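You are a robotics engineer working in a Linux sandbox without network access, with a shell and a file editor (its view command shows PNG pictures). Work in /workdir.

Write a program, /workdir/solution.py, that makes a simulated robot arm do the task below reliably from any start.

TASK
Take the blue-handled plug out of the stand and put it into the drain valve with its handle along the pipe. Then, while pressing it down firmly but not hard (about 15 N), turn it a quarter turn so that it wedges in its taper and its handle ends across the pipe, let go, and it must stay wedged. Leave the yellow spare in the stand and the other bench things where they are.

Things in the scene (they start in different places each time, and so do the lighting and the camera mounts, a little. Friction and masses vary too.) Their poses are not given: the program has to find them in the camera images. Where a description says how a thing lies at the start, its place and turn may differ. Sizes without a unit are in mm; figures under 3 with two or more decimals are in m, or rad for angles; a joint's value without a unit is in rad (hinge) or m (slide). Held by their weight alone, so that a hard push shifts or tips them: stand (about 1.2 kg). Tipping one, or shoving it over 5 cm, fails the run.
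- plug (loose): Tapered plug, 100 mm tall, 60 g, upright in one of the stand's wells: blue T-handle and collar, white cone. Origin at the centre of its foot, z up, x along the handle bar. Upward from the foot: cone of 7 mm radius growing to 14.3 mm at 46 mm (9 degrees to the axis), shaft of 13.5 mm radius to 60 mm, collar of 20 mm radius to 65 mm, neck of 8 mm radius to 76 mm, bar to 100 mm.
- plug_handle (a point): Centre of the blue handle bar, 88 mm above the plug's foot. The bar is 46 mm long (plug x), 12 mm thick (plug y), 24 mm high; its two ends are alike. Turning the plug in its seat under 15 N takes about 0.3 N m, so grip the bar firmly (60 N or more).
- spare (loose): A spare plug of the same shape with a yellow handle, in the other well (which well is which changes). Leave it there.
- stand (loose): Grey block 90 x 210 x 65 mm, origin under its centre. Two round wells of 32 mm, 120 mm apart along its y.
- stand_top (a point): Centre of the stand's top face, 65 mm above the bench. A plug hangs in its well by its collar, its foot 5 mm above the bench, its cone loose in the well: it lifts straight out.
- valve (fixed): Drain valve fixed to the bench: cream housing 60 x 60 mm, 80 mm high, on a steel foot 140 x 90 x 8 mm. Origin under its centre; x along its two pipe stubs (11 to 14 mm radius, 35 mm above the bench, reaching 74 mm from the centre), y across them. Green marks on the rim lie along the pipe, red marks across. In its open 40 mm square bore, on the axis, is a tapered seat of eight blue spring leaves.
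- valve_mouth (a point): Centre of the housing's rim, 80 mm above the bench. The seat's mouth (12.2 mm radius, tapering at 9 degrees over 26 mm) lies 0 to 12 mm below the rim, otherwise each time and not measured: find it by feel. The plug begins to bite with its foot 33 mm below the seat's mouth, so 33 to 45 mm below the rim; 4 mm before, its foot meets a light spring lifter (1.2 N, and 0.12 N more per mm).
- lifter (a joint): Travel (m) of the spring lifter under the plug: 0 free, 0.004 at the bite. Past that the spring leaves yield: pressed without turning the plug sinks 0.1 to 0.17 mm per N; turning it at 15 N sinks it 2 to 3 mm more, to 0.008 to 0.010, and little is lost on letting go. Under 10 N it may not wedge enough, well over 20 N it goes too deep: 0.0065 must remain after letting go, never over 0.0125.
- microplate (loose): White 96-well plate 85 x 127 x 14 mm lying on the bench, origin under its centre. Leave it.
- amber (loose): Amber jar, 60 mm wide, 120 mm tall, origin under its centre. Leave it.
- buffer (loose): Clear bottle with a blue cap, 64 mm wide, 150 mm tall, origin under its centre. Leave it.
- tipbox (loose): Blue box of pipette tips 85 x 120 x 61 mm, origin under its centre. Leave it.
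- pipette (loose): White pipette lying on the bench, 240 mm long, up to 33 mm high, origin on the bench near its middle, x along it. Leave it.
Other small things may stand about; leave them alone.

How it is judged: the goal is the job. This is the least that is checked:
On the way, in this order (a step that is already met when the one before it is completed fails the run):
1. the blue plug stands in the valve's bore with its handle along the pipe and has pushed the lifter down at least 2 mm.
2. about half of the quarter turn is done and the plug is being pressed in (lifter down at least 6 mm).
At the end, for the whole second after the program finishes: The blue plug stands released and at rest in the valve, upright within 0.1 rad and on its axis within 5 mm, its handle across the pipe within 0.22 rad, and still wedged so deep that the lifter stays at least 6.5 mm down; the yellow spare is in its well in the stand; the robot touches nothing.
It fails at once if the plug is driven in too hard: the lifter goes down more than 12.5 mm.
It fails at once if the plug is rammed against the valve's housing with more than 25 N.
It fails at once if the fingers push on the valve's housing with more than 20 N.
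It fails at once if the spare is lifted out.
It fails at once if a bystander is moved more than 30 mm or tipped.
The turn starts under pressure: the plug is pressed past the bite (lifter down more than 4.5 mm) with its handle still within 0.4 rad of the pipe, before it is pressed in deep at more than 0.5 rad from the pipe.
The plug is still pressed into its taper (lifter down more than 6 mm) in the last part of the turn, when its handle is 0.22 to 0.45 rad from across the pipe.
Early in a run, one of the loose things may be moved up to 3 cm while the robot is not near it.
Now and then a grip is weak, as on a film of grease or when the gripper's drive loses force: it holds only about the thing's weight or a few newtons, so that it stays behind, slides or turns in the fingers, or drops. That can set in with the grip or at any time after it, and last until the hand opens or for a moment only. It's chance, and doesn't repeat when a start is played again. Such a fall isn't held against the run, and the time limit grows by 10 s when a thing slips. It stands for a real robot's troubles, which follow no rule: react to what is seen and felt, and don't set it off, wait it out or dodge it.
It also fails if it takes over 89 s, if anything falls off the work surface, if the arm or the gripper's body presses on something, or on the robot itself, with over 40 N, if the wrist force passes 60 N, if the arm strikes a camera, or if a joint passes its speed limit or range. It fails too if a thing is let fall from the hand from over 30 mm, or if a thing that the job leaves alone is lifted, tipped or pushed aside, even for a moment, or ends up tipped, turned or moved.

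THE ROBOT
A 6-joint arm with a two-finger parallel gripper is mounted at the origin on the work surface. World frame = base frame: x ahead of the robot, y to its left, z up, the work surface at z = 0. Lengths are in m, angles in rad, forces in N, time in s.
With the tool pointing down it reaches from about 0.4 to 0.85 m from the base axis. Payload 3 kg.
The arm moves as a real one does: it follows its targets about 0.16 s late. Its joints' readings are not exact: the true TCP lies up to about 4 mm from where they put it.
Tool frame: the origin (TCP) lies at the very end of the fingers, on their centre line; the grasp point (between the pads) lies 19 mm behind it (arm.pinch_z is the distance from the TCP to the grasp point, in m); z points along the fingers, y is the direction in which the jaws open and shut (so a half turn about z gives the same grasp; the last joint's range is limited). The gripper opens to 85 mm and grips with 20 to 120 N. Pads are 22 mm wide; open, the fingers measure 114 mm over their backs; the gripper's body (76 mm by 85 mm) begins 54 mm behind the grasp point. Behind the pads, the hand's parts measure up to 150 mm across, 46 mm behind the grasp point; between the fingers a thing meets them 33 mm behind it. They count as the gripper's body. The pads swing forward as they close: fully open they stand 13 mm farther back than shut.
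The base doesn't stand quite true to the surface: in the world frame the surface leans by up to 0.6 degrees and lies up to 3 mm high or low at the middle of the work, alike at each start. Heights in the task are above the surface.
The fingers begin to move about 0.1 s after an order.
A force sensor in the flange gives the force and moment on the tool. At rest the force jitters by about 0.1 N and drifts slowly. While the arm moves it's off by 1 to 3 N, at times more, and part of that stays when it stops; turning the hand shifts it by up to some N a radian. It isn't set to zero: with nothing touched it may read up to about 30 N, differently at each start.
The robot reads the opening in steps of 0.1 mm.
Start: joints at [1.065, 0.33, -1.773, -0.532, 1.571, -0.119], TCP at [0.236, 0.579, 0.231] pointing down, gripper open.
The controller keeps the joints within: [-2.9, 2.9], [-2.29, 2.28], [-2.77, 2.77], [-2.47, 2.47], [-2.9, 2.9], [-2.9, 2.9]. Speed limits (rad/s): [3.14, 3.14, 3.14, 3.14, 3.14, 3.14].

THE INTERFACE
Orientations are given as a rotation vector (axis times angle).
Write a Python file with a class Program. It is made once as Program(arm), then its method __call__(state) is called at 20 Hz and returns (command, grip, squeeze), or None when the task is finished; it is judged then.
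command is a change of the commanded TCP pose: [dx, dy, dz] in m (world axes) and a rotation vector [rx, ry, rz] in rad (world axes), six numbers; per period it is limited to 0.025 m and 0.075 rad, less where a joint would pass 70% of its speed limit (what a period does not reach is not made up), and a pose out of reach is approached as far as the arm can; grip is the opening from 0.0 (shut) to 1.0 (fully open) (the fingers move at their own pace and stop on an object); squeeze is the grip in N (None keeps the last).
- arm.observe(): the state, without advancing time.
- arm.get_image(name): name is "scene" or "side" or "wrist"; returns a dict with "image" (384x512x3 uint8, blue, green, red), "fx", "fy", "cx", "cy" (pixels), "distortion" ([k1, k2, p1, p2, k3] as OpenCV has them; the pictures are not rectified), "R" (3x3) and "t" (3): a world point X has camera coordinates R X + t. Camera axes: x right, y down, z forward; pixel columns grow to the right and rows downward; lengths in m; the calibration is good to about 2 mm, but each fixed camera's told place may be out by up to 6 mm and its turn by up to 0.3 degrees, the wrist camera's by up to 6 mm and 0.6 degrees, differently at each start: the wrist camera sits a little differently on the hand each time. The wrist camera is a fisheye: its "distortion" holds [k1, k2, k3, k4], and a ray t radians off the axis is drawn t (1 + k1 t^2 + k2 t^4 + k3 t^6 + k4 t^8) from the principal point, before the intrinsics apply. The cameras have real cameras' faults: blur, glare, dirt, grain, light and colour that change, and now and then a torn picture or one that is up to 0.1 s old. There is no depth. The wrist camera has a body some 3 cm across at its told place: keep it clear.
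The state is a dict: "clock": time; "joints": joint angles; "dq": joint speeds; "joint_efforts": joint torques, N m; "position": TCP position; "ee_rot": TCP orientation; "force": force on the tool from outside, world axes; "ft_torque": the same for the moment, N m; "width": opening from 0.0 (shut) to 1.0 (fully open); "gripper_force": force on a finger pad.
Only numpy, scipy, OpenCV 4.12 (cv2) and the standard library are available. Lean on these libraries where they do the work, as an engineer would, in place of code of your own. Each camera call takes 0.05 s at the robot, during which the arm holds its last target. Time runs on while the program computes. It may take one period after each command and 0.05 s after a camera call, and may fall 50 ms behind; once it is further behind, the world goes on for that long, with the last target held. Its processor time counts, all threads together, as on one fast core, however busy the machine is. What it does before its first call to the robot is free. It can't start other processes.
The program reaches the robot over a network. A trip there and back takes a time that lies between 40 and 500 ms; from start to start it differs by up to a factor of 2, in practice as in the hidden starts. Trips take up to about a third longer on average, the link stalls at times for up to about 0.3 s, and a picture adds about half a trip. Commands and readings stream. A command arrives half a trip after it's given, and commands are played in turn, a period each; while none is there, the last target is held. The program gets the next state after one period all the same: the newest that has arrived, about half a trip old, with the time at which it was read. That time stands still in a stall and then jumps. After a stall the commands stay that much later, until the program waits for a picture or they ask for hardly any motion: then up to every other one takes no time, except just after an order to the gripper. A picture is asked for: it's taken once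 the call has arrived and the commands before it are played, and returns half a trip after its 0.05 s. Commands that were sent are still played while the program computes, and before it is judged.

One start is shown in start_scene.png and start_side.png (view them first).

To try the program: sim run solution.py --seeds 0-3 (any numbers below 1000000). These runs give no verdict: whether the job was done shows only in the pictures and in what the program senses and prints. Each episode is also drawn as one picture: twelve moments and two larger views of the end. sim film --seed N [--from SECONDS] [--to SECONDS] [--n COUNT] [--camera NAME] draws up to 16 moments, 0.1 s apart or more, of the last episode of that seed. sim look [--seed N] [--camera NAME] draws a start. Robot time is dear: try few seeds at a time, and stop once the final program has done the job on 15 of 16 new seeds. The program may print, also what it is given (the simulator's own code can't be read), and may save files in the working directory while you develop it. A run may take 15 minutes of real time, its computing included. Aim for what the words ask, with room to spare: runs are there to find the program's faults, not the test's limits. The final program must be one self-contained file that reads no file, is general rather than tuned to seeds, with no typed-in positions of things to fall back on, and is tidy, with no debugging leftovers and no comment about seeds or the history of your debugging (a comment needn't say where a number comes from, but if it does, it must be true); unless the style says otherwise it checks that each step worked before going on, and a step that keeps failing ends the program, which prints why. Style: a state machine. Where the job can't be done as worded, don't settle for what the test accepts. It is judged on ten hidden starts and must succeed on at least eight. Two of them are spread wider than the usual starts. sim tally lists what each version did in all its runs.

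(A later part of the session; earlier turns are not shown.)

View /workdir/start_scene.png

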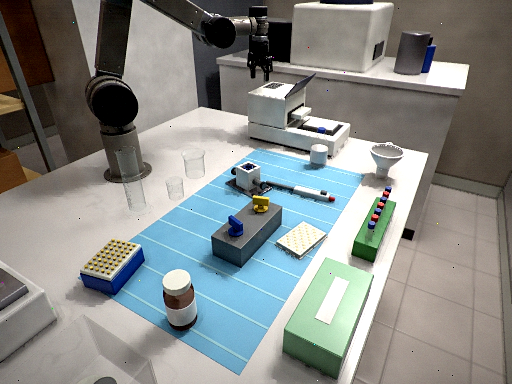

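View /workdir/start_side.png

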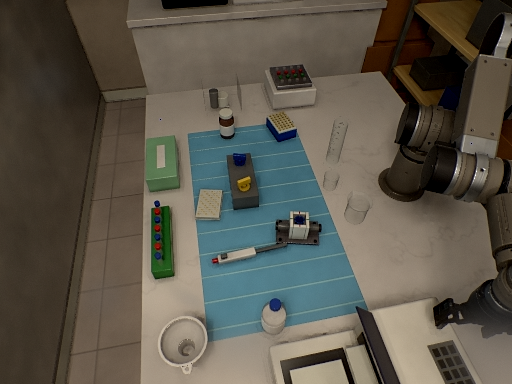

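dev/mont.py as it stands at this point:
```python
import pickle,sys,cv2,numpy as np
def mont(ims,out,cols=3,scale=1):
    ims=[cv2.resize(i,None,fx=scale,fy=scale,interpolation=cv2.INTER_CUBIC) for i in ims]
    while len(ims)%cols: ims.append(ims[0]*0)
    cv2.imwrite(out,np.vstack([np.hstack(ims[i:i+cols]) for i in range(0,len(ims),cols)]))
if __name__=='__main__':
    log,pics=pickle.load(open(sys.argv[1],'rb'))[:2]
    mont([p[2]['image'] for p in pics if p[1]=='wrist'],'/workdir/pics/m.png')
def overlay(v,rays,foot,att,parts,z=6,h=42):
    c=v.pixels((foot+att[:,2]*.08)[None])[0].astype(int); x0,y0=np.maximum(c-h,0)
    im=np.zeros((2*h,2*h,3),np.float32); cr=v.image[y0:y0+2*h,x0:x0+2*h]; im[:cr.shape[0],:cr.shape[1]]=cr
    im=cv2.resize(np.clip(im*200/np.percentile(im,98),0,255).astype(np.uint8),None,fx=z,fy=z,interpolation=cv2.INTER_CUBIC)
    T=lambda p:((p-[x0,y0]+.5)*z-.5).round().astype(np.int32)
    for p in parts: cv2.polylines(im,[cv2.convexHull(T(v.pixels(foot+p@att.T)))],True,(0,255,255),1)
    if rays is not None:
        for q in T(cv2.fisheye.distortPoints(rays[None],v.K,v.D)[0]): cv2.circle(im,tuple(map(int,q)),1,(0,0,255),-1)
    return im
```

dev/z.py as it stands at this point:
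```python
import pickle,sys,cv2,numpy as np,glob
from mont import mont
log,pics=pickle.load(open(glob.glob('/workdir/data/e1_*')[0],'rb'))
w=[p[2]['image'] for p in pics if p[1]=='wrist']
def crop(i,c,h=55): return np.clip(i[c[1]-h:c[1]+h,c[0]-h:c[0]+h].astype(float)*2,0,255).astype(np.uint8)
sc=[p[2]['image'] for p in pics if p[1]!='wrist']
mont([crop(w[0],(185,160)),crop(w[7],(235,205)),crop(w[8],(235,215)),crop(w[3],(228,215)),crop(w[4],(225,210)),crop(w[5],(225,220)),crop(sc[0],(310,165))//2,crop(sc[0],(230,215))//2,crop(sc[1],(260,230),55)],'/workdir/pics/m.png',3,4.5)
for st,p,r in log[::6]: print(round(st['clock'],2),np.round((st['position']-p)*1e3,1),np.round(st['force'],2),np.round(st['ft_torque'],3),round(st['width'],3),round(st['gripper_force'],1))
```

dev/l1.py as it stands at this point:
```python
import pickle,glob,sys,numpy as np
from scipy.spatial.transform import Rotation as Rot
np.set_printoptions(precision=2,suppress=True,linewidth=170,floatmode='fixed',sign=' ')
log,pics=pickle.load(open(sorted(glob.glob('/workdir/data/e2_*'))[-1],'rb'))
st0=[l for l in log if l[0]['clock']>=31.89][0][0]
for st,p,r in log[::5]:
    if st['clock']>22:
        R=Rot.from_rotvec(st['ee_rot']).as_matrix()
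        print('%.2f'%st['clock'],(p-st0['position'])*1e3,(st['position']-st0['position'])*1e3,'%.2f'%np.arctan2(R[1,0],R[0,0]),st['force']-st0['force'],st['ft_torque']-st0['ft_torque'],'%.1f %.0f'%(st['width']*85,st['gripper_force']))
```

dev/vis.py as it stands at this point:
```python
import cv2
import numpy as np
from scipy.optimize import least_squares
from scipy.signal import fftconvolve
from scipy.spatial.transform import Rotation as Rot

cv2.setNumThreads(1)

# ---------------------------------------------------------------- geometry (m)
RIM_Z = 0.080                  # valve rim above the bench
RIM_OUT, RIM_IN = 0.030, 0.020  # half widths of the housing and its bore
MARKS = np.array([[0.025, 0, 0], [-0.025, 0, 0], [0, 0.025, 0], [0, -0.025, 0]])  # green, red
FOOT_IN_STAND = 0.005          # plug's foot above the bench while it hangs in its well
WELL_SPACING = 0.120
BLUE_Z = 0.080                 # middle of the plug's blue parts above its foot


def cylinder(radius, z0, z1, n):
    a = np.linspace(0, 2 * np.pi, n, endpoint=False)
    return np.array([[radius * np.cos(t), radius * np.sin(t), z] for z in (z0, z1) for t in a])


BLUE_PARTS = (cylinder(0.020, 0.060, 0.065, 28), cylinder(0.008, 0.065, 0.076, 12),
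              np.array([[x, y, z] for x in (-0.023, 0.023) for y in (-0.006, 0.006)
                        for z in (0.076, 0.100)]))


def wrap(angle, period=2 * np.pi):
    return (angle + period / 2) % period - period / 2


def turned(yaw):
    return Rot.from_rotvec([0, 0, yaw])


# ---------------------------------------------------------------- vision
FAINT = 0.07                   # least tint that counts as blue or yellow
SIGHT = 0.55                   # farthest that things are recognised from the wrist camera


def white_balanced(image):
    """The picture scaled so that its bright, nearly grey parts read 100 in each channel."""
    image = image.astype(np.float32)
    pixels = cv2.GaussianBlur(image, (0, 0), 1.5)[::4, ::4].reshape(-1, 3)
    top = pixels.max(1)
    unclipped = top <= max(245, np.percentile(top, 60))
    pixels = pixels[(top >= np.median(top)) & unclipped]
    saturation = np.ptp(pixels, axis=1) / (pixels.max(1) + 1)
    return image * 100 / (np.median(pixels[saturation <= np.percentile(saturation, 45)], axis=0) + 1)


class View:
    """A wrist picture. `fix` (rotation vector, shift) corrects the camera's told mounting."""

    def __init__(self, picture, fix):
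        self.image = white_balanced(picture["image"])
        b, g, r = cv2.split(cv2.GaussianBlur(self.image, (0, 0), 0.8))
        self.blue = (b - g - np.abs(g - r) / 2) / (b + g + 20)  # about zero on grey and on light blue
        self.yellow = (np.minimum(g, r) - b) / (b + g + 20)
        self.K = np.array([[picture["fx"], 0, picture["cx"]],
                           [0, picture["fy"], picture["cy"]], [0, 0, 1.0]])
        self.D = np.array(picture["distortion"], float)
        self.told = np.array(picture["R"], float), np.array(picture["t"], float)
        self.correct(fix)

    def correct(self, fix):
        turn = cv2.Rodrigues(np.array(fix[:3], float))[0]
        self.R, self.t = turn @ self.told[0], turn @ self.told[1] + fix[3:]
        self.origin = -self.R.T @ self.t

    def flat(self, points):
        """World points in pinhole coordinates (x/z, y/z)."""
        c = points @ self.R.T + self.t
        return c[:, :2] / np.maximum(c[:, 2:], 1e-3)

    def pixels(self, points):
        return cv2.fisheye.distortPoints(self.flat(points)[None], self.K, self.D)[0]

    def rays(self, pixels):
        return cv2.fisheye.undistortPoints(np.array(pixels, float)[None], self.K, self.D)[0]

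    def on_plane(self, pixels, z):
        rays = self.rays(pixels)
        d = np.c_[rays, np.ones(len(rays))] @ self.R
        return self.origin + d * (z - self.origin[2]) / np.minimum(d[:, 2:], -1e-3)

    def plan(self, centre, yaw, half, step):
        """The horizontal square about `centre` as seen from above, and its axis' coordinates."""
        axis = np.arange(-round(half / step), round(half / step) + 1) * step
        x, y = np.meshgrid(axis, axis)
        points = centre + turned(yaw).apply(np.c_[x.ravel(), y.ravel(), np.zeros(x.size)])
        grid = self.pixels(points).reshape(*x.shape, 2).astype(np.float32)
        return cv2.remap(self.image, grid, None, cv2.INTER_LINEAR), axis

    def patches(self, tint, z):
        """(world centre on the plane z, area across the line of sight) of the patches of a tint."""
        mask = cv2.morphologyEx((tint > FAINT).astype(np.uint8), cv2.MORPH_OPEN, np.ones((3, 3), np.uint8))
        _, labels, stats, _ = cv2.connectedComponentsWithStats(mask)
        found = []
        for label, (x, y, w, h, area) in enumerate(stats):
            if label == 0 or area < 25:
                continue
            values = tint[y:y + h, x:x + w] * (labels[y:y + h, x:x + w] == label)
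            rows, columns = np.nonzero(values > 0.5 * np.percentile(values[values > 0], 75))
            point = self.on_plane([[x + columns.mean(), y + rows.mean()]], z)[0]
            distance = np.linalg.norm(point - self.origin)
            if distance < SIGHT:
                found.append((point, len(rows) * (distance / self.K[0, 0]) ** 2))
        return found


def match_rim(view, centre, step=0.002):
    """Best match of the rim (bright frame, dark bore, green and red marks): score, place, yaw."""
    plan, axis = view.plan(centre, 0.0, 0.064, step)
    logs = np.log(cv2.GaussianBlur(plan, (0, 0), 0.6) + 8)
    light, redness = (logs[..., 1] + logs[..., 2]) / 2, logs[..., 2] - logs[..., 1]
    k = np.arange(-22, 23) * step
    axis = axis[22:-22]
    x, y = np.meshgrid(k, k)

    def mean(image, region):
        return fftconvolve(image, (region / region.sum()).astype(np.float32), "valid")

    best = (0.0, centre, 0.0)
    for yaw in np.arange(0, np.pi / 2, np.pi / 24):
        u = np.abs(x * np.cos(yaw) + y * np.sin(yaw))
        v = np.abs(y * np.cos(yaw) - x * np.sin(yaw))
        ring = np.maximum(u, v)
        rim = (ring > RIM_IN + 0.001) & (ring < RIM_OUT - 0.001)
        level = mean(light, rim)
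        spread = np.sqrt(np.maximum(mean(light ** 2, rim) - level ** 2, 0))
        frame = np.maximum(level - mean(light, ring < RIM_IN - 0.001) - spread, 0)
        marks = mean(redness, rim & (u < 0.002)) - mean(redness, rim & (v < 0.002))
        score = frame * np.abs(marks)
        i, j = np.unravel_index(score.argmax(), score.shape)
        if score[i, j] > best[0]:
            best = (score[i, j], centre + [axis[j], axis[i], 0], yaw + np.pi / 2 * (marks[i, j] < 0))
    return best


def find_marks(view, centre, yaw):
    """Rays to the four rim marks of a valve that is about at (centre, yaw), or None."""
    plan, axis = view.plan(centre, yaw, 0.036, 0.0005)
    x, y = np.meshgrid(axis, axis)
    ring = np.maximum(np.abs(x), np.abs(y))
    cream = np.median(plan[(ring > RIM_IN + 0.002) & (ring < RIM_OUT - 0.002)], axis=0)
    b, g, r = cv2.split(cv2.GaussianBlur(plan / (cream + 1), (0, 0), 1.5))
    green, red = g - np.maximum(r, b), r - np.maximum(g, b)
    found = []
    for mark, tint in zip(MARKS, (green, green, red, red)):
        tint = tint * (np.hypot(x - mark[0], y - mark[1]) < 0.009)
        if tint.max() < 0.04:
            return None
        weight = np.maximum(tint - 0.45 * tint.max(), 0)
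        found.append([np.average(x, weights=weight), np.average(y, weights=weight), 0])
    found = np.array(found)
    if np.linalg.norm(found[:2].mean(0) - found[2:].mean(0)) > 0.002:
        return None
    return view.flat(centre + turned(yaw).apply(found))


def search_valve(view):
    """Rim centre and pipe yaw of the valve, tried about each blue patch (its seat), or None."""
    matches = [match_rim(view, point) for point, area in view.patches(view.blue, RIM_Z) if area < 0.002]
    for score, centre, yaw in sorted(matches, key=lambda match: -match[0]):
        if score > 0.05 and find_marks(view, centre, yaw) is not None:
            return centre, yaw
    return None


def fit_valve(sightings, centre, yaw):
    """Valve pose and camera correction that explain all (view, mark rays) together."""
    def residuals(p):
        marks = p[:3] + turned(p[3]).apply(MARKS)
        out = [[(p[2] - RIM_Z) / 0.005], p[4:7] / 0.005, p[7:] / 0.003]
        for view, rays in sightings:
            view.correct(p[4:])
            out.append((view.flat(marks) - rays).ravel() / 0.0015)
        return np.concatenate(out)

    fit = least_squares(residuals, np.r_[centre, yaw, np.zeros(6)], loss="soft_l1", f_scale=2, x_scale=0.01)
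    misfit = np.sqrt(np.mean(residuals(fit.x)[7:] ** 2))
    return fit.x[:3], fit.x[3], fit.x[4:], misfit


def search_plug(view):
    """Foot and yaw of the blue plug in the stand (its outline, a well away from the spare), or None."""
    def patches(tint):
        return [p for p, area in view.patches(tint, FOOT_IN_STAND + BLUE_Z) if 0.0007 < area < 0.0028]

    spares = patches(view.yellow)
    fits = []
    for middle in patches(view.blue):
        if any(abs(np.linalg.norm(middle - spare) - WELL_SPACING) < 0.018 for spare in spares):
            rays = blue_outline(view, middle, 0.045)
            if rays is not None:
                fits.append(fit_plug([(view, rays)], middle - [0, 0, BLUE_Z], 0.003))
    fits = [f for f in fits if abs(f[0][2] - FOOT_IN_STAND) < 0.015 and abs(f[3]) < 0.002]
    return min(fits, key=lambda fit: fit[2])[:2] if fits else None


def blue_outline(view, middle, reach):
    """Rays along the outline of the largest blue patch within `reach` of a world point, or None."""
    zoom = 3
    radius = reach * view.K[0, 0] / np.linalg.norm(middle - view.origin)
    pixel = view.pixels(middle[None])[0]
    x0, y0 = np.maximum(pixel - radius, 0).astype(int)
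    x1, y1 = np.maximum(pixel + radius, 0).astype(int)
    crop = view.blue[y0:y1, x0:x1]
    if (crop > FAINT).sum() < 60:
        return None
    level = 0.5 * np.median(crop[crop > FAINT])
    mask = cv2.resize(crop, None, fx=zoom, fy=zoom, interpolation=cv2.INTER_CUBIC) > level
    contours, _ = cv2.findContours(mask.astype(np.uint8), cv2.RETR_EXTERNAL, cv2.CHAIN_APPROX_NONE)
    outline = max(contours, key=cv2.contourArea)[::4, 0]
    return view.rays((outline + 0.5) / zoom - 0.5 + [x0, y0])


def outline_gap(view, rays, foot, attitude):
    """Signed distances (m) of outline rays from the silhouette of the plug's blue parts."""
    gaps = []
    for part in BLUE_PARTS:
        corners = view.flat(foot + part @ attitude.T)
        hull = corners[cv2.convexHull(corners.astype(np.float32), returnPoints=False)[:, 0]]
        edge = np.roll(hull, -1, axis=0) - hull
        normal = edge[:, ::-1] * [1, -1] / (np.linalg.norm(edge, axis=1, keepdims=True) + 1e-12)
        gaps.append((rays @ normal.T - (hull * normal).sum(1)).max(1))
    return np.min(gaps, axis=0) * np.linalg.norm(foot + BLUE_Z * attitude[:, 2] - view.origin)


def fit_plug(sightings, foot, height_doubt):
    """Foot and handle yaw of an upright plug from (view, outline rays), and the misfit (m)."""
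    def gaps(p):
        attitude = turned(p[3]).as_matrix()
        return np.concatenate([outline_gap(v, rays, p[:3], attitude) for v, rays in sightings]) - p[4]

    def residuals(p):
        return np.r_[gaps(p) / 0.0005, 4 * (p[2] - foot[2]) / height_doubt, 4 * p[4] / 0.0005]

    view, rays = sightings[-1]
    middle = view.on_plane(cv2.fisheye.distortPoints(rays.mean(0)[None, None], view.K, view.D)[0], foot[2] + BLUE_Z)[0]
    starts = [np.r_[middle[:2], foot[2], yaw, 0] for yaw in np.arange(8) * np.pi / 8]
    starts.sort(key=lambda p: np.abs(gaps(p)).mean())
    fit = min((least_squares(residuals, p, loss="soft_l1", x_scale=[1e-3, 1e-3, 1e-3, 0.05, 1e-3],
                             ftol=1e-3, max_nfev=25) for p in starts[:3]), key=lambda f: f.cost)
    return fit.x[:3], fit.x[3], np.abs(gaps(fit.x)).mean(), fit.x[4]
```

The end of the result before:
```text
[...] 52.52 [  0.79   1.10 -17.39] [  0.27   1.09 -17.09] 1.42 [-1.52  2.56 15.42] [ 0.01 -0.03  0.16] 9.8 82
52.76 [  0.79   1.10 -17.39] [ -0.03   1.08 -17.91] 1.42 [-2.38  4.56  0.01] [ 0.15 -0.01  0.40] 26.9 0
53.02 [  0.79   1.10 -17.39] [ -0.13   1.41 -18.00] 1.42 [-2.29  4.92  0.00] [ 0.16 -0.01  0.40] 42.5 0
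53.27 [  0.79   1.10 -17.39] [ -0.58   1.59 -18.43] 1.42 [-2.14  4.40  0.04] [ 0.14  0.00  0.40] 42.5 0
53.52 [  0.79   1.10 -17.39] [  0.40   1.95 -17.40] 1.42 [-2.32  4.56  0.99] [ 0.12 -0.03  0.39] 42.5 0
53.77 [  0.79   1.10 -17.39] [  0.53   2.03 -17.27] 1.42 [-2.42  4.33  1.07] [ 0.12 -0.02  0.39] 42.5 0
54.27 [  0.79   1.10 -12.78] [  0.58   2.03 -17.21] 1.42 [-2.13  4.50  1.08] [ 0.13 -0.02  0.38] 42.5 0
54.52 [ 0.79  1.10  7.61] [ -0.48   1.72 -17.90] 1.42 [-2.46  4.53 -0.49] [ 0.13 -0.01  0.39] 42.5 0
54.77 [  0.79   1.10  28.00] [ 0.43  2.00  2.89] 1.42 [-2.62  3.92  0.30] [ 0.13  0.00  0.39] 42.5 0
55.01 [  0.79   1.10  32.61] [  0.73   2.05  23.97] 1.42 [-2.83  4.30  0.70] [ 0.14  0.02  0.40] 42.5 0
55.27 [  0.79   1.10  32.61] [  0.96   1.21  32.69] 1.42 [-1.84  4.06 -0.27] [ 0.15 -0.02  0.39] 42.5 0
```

```bash
cd /workdir/dev; cat > l2.py <<'E'
import pickle,glob,sys,numpy as np
from scipy.spatial.transform import Rotation as Rot
np.set_printoptions(precision=2,suppress=True,linewidth=170,floatmode='fixed',sign=' ')
for f,T in ((glob.glob('/workdir/data/e1_*')[0],(0,30)),(glob.glob('/workdir/data/e2_*')[0],(0,22))):
    log,pics=pickle.load(open(f,'rb'))
    L=[l[0] for l in log if T[0]<=l[0]['clock']<T[1]]
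    R=np.array([Rot.from_rotvec(s['ee_rot']).as_matrix() for s in L]); F=np.array([s['force'] for s in L])
    A=np.concatenate([np.c_[np.eye(3),r] for r in R]); x=np.linalg.lstsq(A,F.ravel(),rcond=None)[0]
    res=(F.ravel()-A@x).reshape(-1,3); print(x,res.std(0))
    for p in pics:
        st=p[3]; r=Rot.from_rotvec(st['ee_rot']).as_matrix(); print(p[0],'%.1f'%st['clock'],st['force']-x[:3]-r@x[3:])
E
python3 l2.py
python3 - <<'E'
s=open('vis.py').read()
a=s.index('def find_marks'); b=s.index('def search_valve')
s=s[:a]+'''def find_marks(view, centre, yaw):
    """Pixels of the four rim marks of a valve that is within a few mm of (centre, yaw), or None."""
    found = []
    for k in range(4):  # each mark in a plan that is turned to put it on the x axis
        heading = yaw + k * np.pi / 2
        mark = centre + turned(heading).apply([MARK_RADIUS, 0, 0])
        plan, axis = view.plan(mark, heading, 0.009, 0.0005)
        along_rim = plan[np.abs(axis) < 0.009][:, np.abs(axis) < 0.003]
        profile = gaussian_filter1d(along_rim.mean(1), 1.5, axis=0)
        profile /= np.percentile(profile, 75, axis=0) + 1
        side = axis[np.abs(axis) < 0.009]
        tint = (profile[:, 1] - profile[:, 2]) * (1 if k % 2 == 0 else -1)
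        dark = 1 - profile[:, 0]
        peak = np.argmax((tint + dark / 2) * (np.abs(side) < 0.005))
        if tint[peak] < 0.025 or dark[peak] < 0.08:
            return None
        weight = np.maximum(dark - 0.4 * dark[peak], 0) * (np.abs(side - side[peak]) < 0.004)
        found.append(mark + turned(heading).apply([0, np.average(side, weights=weight), 0]))
    return view.pixels(np.array(found))


'''+s[b:]
a=s.index('def fit_valve'); b=s.index('def search_plug')
s=s[:a]+'''def fit_valve(sightings, centre, yaw):
    """Rim centre, pipe yaw and camera correction that explain all (view, marks), and the misfit (m)."""
    def off_line(p):
        headings = p[3] + np.arange(4) * np.pi / 2
        across = np.c_[-np.sin(headings), np.cos(headings), np.zeros(4)]
        gaps = []
        for view, marks in sightings:
            view.correct(p[4:])
            gaps.append(((view.on_plane(marks, p[2]) - p[:3]) * across).sum(1))
        return np.concatenate(gaps)

    def residuals(p):
        return np.r_[off_line(p) / 0.00025, (p[2] - RIM_Z) / 0.003, p[4:7] / 0.005, p[7:] / 0.003]

    p = least_squares(residuals, np.r_[centre, yaw, np.zeros(6)], loss="soft_l1", f_scale=2, x_scale=0.01).x
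    return p[:3], p[3], p[4:], np.abs(off_line(p)).max()


'''+s[b:]
s=s.replace('from scipy.optimize','from scipy.ndimage import gaussian_filter1d\nfrom scipy.optimize')
s=s.replace("MARKS = np.array([[0.025, 0, 0], [-0.025, 0, 0], [0, 0.025, 0], [0, -0.025, 0]])  # green, red","MARK_RADIUS = 0.025            # middle of the rim's green and red marks")
open('vis.py','w').write(s)
E
cat > t5.py <<'E'
import pickle,glob,time
from vis import *
np.set_printoptions(precision=4,suppress=True,linewidth=150,legacy='1.25')
for f in sorted(glob.glob('/workdir/data/e[12]_*')):
    log,pics=pickle.load(open(f,'rb'))
    S=[]
    for p in [p for p in pics if p[1]=='wrist' and p[0] in('ov','ov1','valve')]:
        v=View(p[2],np.zeros(6)); r=search_valve(v)
        if r is None: print('none'); continue
        S.append((v,find_marks(v,*r))); R=r
    print(len(S),fit_valve(S,*R))
    for i in range(len(S)): print('  ',fit_valve(S[:i]+S[i+1:],*R))
E
python3 t5.py; python3 t4.py | cut -c1-80
```

```text
[ -1.29  -4.39 -14.36  -2.22   3.57 -10.94] [ 0.42  0.49  0.65]
start 0.1 [-0.00 -0.28 -0.09]
start 0.4 [ 0.12 -0.23 -0.06]
ov1 4.0 [ 0.01  0.60 -0.62]
ov1 4.2 [-0.04  0.57 -0.66]
ov1 4.4 [ 0.09  0.55 -0.57]
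ov2 6.7 [-0.31  0.28 -0.13]
plug 7.9 [ 0.44 -0.20  0.31]
plug 9.0 [-0.14  0.02  0.14]
plug 12.1 [-0.02 -0.18 -0.14]
shut 13.6 [-0.14  0.14  0.62]
valve 17.1 [-0.22 -0.35 -0.08]
valve 18.2 [ 0.17 -0.27  0.50]
valve 21.3 [ 0.07 -0.35  0.16]
[-5.89  7.63  2.76  3.73 -0.00  1.43] [ 0.50  0.61  0.57]
ov 3.0 [ 0.19 -0.19  0.10]
valve 5.5 [-0.18 -0.18  0.54]
valve 8.0 [-0.02  0.07  0.14]
valve 9.4 [ 0.45 -1.13 -0.52]
valve 11.9 [ 0.08 -0.21  0.13]
valve 13.0 [ 0.01 -0.01 -0.31]
ov 17.4 [ 0.23  0.64 -0.32]
plug 19.0 [-0.15 -0.10  0.07]
plug 20.9 [ 0.06 -0.48  0.23]
open 22.4 [-0.36  0.19  0.20]
held 24.1 [-0.80 -1.66  5.24]
held 25.7 [ 0.27  0.16 -0.97]
held 29.6 [ 0.30  0.15 -0.58]
pressed 42.2 [ 1.05 -5.13 14.34]
turned 52.4 [ 0.99 -1.46 14.94]
released 54.1 [ 0.29  0.06  0.69]
end 55.6 [ 0.66 -0.48 -0.76]
4 (array([0.5809, 0.2939, 0.0808]), 0.5392299120523464, array([-0.0068, -0.0027, -0.0115, -0.0045,  0.0029, -0.    ]), 0.00013921513613994116)
   (array([0.581 , 0.2939, 0.0811]), 0.5511307655977348, array([-0.0031, -0.0028, -0.0002, -0.0042,  0.0038, -0.0001]), 0.00010245483148285835)
   (array([0.581 , 0.2939, 0.0803]), 0.5440796368051216, array([-0.0081, -0.006 , -0.0074, -0.0038,  0.0031,  0.0006]), 0.0001416722767227669)
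   (array([0.5809, 0.2937, 0.0805]), 0.5405654482568814, array([-0.0072, -0.0049, -0.011 , -0.0041,  0.0029,  0.0003]), 0.0001459738598773401)
   (array([0.5778, 0.2985, 0.0807]), 0.536704691972898, array([-0.0052, -0.0023, -0.0126,  0.    ,  0.0002, -0.0007]), 0.0001472569908896916)
none
6 (array([0.611 , 0.2281, 0.0801]), 2.988028970765116, array([-0.0035, -0.0021, -0.0137,  0.0012,  0.0024, -0.0047]), 0.00014997963301395176)
   (array([0.611 , 0.2281, 0.0799]), 2.9919719966989504, array([-0.0009,  0.0005, -0.0094,  0.0006,  0.0032, -0.0051]), 0.00017915426323922724)
   (array([0.611 , 0.2281, 0.0801]), 2.9878554371525414, array([-0.0035, -0.0019, -0.0138,  0.0011,  0.0024, -0.0047]), 0.00016301558322397505)
   (array([0.611 , 0.2281, 0.0806]), 2.988608837001533, array([-0.0035, -0.0021, -0.0133,  0.0011,  0.0023, -0.0041]), 0.0001646889203105674)
   (array([0.6109, 0.228 , 0.0803]), 2.9875209626004278, array([-0.0025, -0.002 , -0.014 ,  0.0012,  0.0026, -0.0043]), 0.00013533509627612888)
   (array([0.611 , 0.2281, 0.0801]), 2.988629045138193, array([-0.0042, -0.003 , -0.013 ,  0.0014,  0.0023, -0.0048]), 0.00014730457571071522)
   (array([0.611, 0.228, 0.08 ]), 2.989463815308816, array([-0.0038, -0.0035, -0.0126,  0.0014,  0.0024, -0.0047]), 0.00016953824429359133)
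(array([0.5744, 0.3011, 0.08  ]), 0.5235987755982988) 0.13087010383605957 [0.111
(array([0.5687, 0.3051, 0.08  ]), 0.5235987755982988) 0.2721977233886719 [0.0, 0
(array([0.5185, 0.1702, 0.08  ]), 2.617993877991494) 0.16973471641540527 [0.005,
None 0.12830162048339844 [0.003, 0.011, 0.033, 0.004]
(array([0.4582, 0.232 , 0.08  ]), 0.1308996938995747) 0.16876602172851562 [0.004
None 0.2048935890197754 [0.033, 0.037, 0.038, 0.007, 0.011, 0.124]
(array([0.416 , 0.1975, 0.08  ]), 0.0) 0.12853384017944336 [0.017, 0.058, 0.058,
None 0.11344003677368164 [0.023, 0.09, 0.098, 0.043, 0.0]
(array([0.4669, 0.0902, 0.08  ]), 2.748893571891069) 0.18872332572937012 [0.003,
(array([0.4634, 0.0889, 0.08  ]), 2.748893571891069) 0.2291407585144043 [0.013, 
(array([0.6086, 0.2298, 0.08  ]), 3.0106929596902186) 0.19160914421081543 [0.004
(array([0.6023, 0.2376, 0.08  ]), 3.0106929596902186) 0.1941840648651123 [0.03, 
(array([0.4825, 0.0766, 0.08  ]), 2.748893571891069) 0.2265622615814209 [0.012, 
(array([0.4767, 0.0814, 0.08  ]), 2.748893571891069) 0.20992398262023926 [0.035,
```

```bash
cd /workdir/dev; cat >> vis.py <<'E'


def fit_held(view, foot, yaw):
    """Foot of a plug in the fingers, which hide part of it, sought about where it was; None if gone."""
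    rays = blue_outline(view, foot + [0, 0, BLUE_Z - 0.005], 0.04)
    if rays is None:
        return None
    ahead, across = turned(yaw).apply([[1, 0, 0], [0, 1, 0]])

    def pose(p):
        attitude = (Rot.from_rotvec(p[3] * across) * turned(yaw)).as_matrix()
        collar = foot + p[0] * ahead + p[1] * across + [0, 0, p[2] + BLUE_Z]
        return collar - BLUE_Z * attitude[:, 2], attitude

    def residuals(p):
        return np.r_[(outline_gap(view, rays, *pose(p)) - p[4]) / 0.0005]

    def full(p):
        r = residuals(p)
        r = np.sign(r) * np.sqrt(np.log1p(r ** 2))
        return np.r_[r, p[0] / 0.001, p[1] / 0.001, p[3] / 0.015, (p[4] + 0.0003) / 0.0001]

    fit = min((least_squares(full, [0, 0, dz, 0, -0.0003], x_scale=[1e-3, 1e-3, 1e-3, 0.02, 1e-3], ftol=1e-3, max_nfev=25)
               for dz in (0.0, -0.006, -0.012)), key=lambda f: f.cost)
    return (*pose(fit.x), rays, fit.x, np.mean(np.abs(residuals(fit.x)) < 2), len(rays))
E
cat > t6.py <<'E'
import pickle,glob,time
from vis import *
from mont import *
np.set_printoptions(precision=4,suppress=True,linewidth=150,legacy='1.25')
log,pics=pickle.load(open(glob.glob('/workdir/data/e2_*')[0],'rb'))
fix=np.array([-0.0035, -0.0021, -0.0137,  0.0012,  0.0024, -0.0047]); ims=[]
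for tag,c,im,st,p,r in pics[9:-1]:
    v=View(im,fix); R=Rot.from_rotvec(st['ee_rot']).as_matrix(); yaw=np.arctan2(R[1,0],R[0,0])
    for dz in (0,.01):
        t=time.time();o=fit_held(v,st['position']-[0,0,.081-dz],yaw); print(tag,o[3:],time.time()-t)
    ims.append(overlay(v,o[2],o[0],o[1],BLUE_PARTS,4,55))
mont(ims,'/workdir/pics/m.png',4)
E
python3 t6.py
```

View /workdir/pics/m.png

```text
open (array([-0.0009,  0.0004, -0.0051,  0.0294, -0.0004]), 0.8661971830985915, 142) 0.08764433860778809
open (array([-0.0008,  0.0004, -0.0149,  0.0301, -0.0004]), 0.9084507042253521, 142) 0.09199690818786621
held (array([-0.0015,  0.0001, -0.0059, -0.0014, -0.0005]), 0.3888888888888889, 234) 0.11302018165588379
held (array([-0.0014,  0.0002, -0.0157, -0.0002, -0.0005]), 0.38362068965517243, 232) 0.10550665855407715
held (array([-0.0021,  0.0002, -0.0063,  0.0036, -0.0005]), 0.4740740740740741, 135) 0.07629990577697754
held (array([-0.0021,  0.0002, -0.0161,  0.0049, -0.0005]), 0.46099290780141844, 141) 0.08637189865112305
held (array([ 0.0004,  0.0001, -0.0037, -0.0119, -0.0005]), 0.3374485596707819, 243) 0.10099363327026367
held (array([-0.0003,  0.0003, -0.0146, -0.0019, -0.0005]), 0.37916666666666665, 240) 0.08756613731384277
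pressed (array([ 0.0043,  0.0003, -0.0048, -0.028 , -0.0003]), 0.3128491620111732, 179) 0.10422372817993164
pressed (array([ 0.0011, -0.0003, -0.013 , -0.0086, -0.0004]), 0.398876404494382, 178) 0.14722156524658203
turned (array([ 0.0029, -0.0002, -0.0005, -0.025 , -0.0005]), 0.32272727272727275, 220) 0.1655881404876709
turned (array([ 0.0018, -0.0001, -0.0116, -0.0177, -0.0005]), 0.3257918552036199, 221) 0.1597456932067871
released (array([-0.0011,  0.0004, -0.0031,  0.009 , -0.0006]), 0.7152317880794702, 151) 0.22375845909118652
released (array([-0.0012,  0.0004, -0.0131,  0.0109, -0.0006]), 0.7218543046357616, 151) 0.12882041931152344
```

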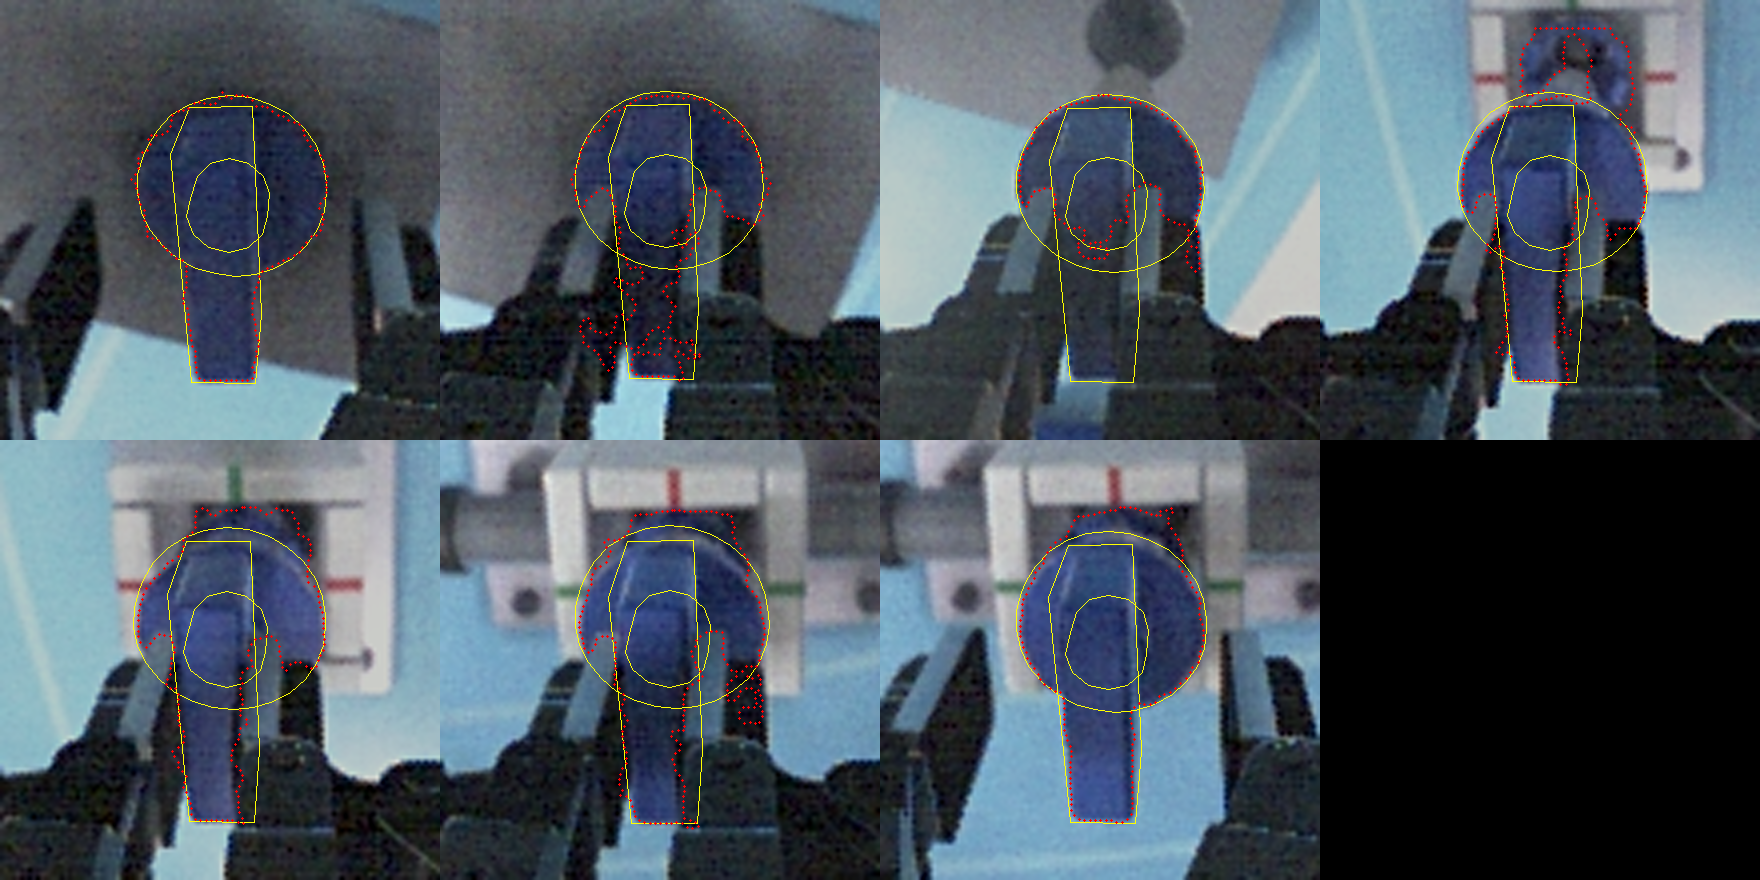

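```bash
cd /workdir/dev; cat > t7.py <<'E'
import pickle,glob,time
from vis import *
from mont import *
np.set_printoptions(precision=4,suppress=True,linewidth=150,legacy='1.25')
log,pics=pickle.load(open(glob.glob('/workdir/data/e2_*')[0],'rb'))
fix=np.array([-0.0035, -0.0021, -0.0137,  0.0012,  0.0024, -0.0047]); ims=[]
f=np.array([.6375,-.3242,.005]);P=[]
for tag,c,im,st,p,r in pics[6:10]:
    v=View(im,fix); P.append((v,blue_outline(v,f+[0,0,.08],.045))); print(tag,st['position'],fit_plug(P[-1:],f,.005))
for S in (P,P[1:],P[1:3],P[2:],P[1::2]): o=fit_plug(S,f,.01);print(o)
o=fit_plug(P[1:],f,.01)
for v,r in P: ims.append(overlay(v,r,o[0],turned(o[1]).as_matrix(),BLUE_PARTS,4,55))
c=np.array([0.611 , 0.2281, 0.0801]);y=2.988;P=[]
for tag,_,im,st,p,r in pics[-2:]:
    v=View(im,fix); f=c-[0,0,.04]; r=blue_outline(v,f+[0,0,.08],.045)
    q=turned(-y).apply(v.on_plane(cv2.fisheye.distortPoints(r[None],v.K,v.D)[0],c[2])-c); r=r[np.abs(q[:,:2]).max(1)>.023]
    P.append((v,r)); o=fit_plug(P[-1:],f,.01); print(tag,st['position'],o); ims.append(overlay(v,r,o[0],turned(o[1]).as_matrix(),BLUE_PARTS,4,55))
print(fit_plug(P,f,.01))
mont(ims,'/workdir/pics/m.png',3)
E
python3 t7.py
```

View /workdir/pics/m.png

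```text
ov [ 0.5095 -0.0994  0.2596] (array([ 0.6374, -0.3253,  0.0023]), 0.4860076268412868, 0.0006040169802235776, -0.000491727562450326)
plug [ 0.5839 -0.2947  0.1753] (array([ 0.6373, -0.325 ,  0.0052]), 0.5176153785354902, 0.00047772115604526483, -0.00039450922154222567)
plug [ 0.6379 -0.3259  0.1312] (array([ 0.6368, -0.3242,  0.0031]), 0.4974956345768041, 0.0005203154717705142, -0.0005757550256915664)
open [ 0.6377 -0.3243  0.0866] (array([ 0.6359, -0.3247, -0.0003]), 0.48751552582201185, 0.0005510556885428475, -0.0002855912454431323)
(array([ 0.6373, -0.3244,  0.0035]), 0.4882315179734482, 0.0005908779655865638, -0.0005734832080694376)
(array([ 0.637 , -0.3244,  0.0026]), 0.49132891184617544, 0.0005815728722158253, -0.0004888206653914013)
(array([ 0.6371, -0.3244,  0.0038]), 0.4901809848794173, 0.000560699683068509, -0.0005070946193219099)
(array([ 0.6353, -0.3248, -0.0013]), 0.4888678461290729, 0.0005526125671831938, -0.0002175927686154413)
(array([ 0.6371, -0.3244,  0.002 ]), 0.49129387260813256, 0.0005680574079540008, -0.0004022265912340863)
released [0.6117 0.2303 0.1233] (array([0.6107, 0.2276, 0.0378]), 1.4071485362926786, 0.00024469563013263033, -0.0008799630500443947)
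end [0.6121 0.2295 0.1736] (array([0.6111, 0.2286, 0.0391]), 1.3944057710412152, 0.00020943069011503148, -0.0008741625731928207)
(array([0.6109, 0.2283, 0.0388]), 1.4050565202699643, 0.00022988922636424153, -0.0009572052342995571)
```

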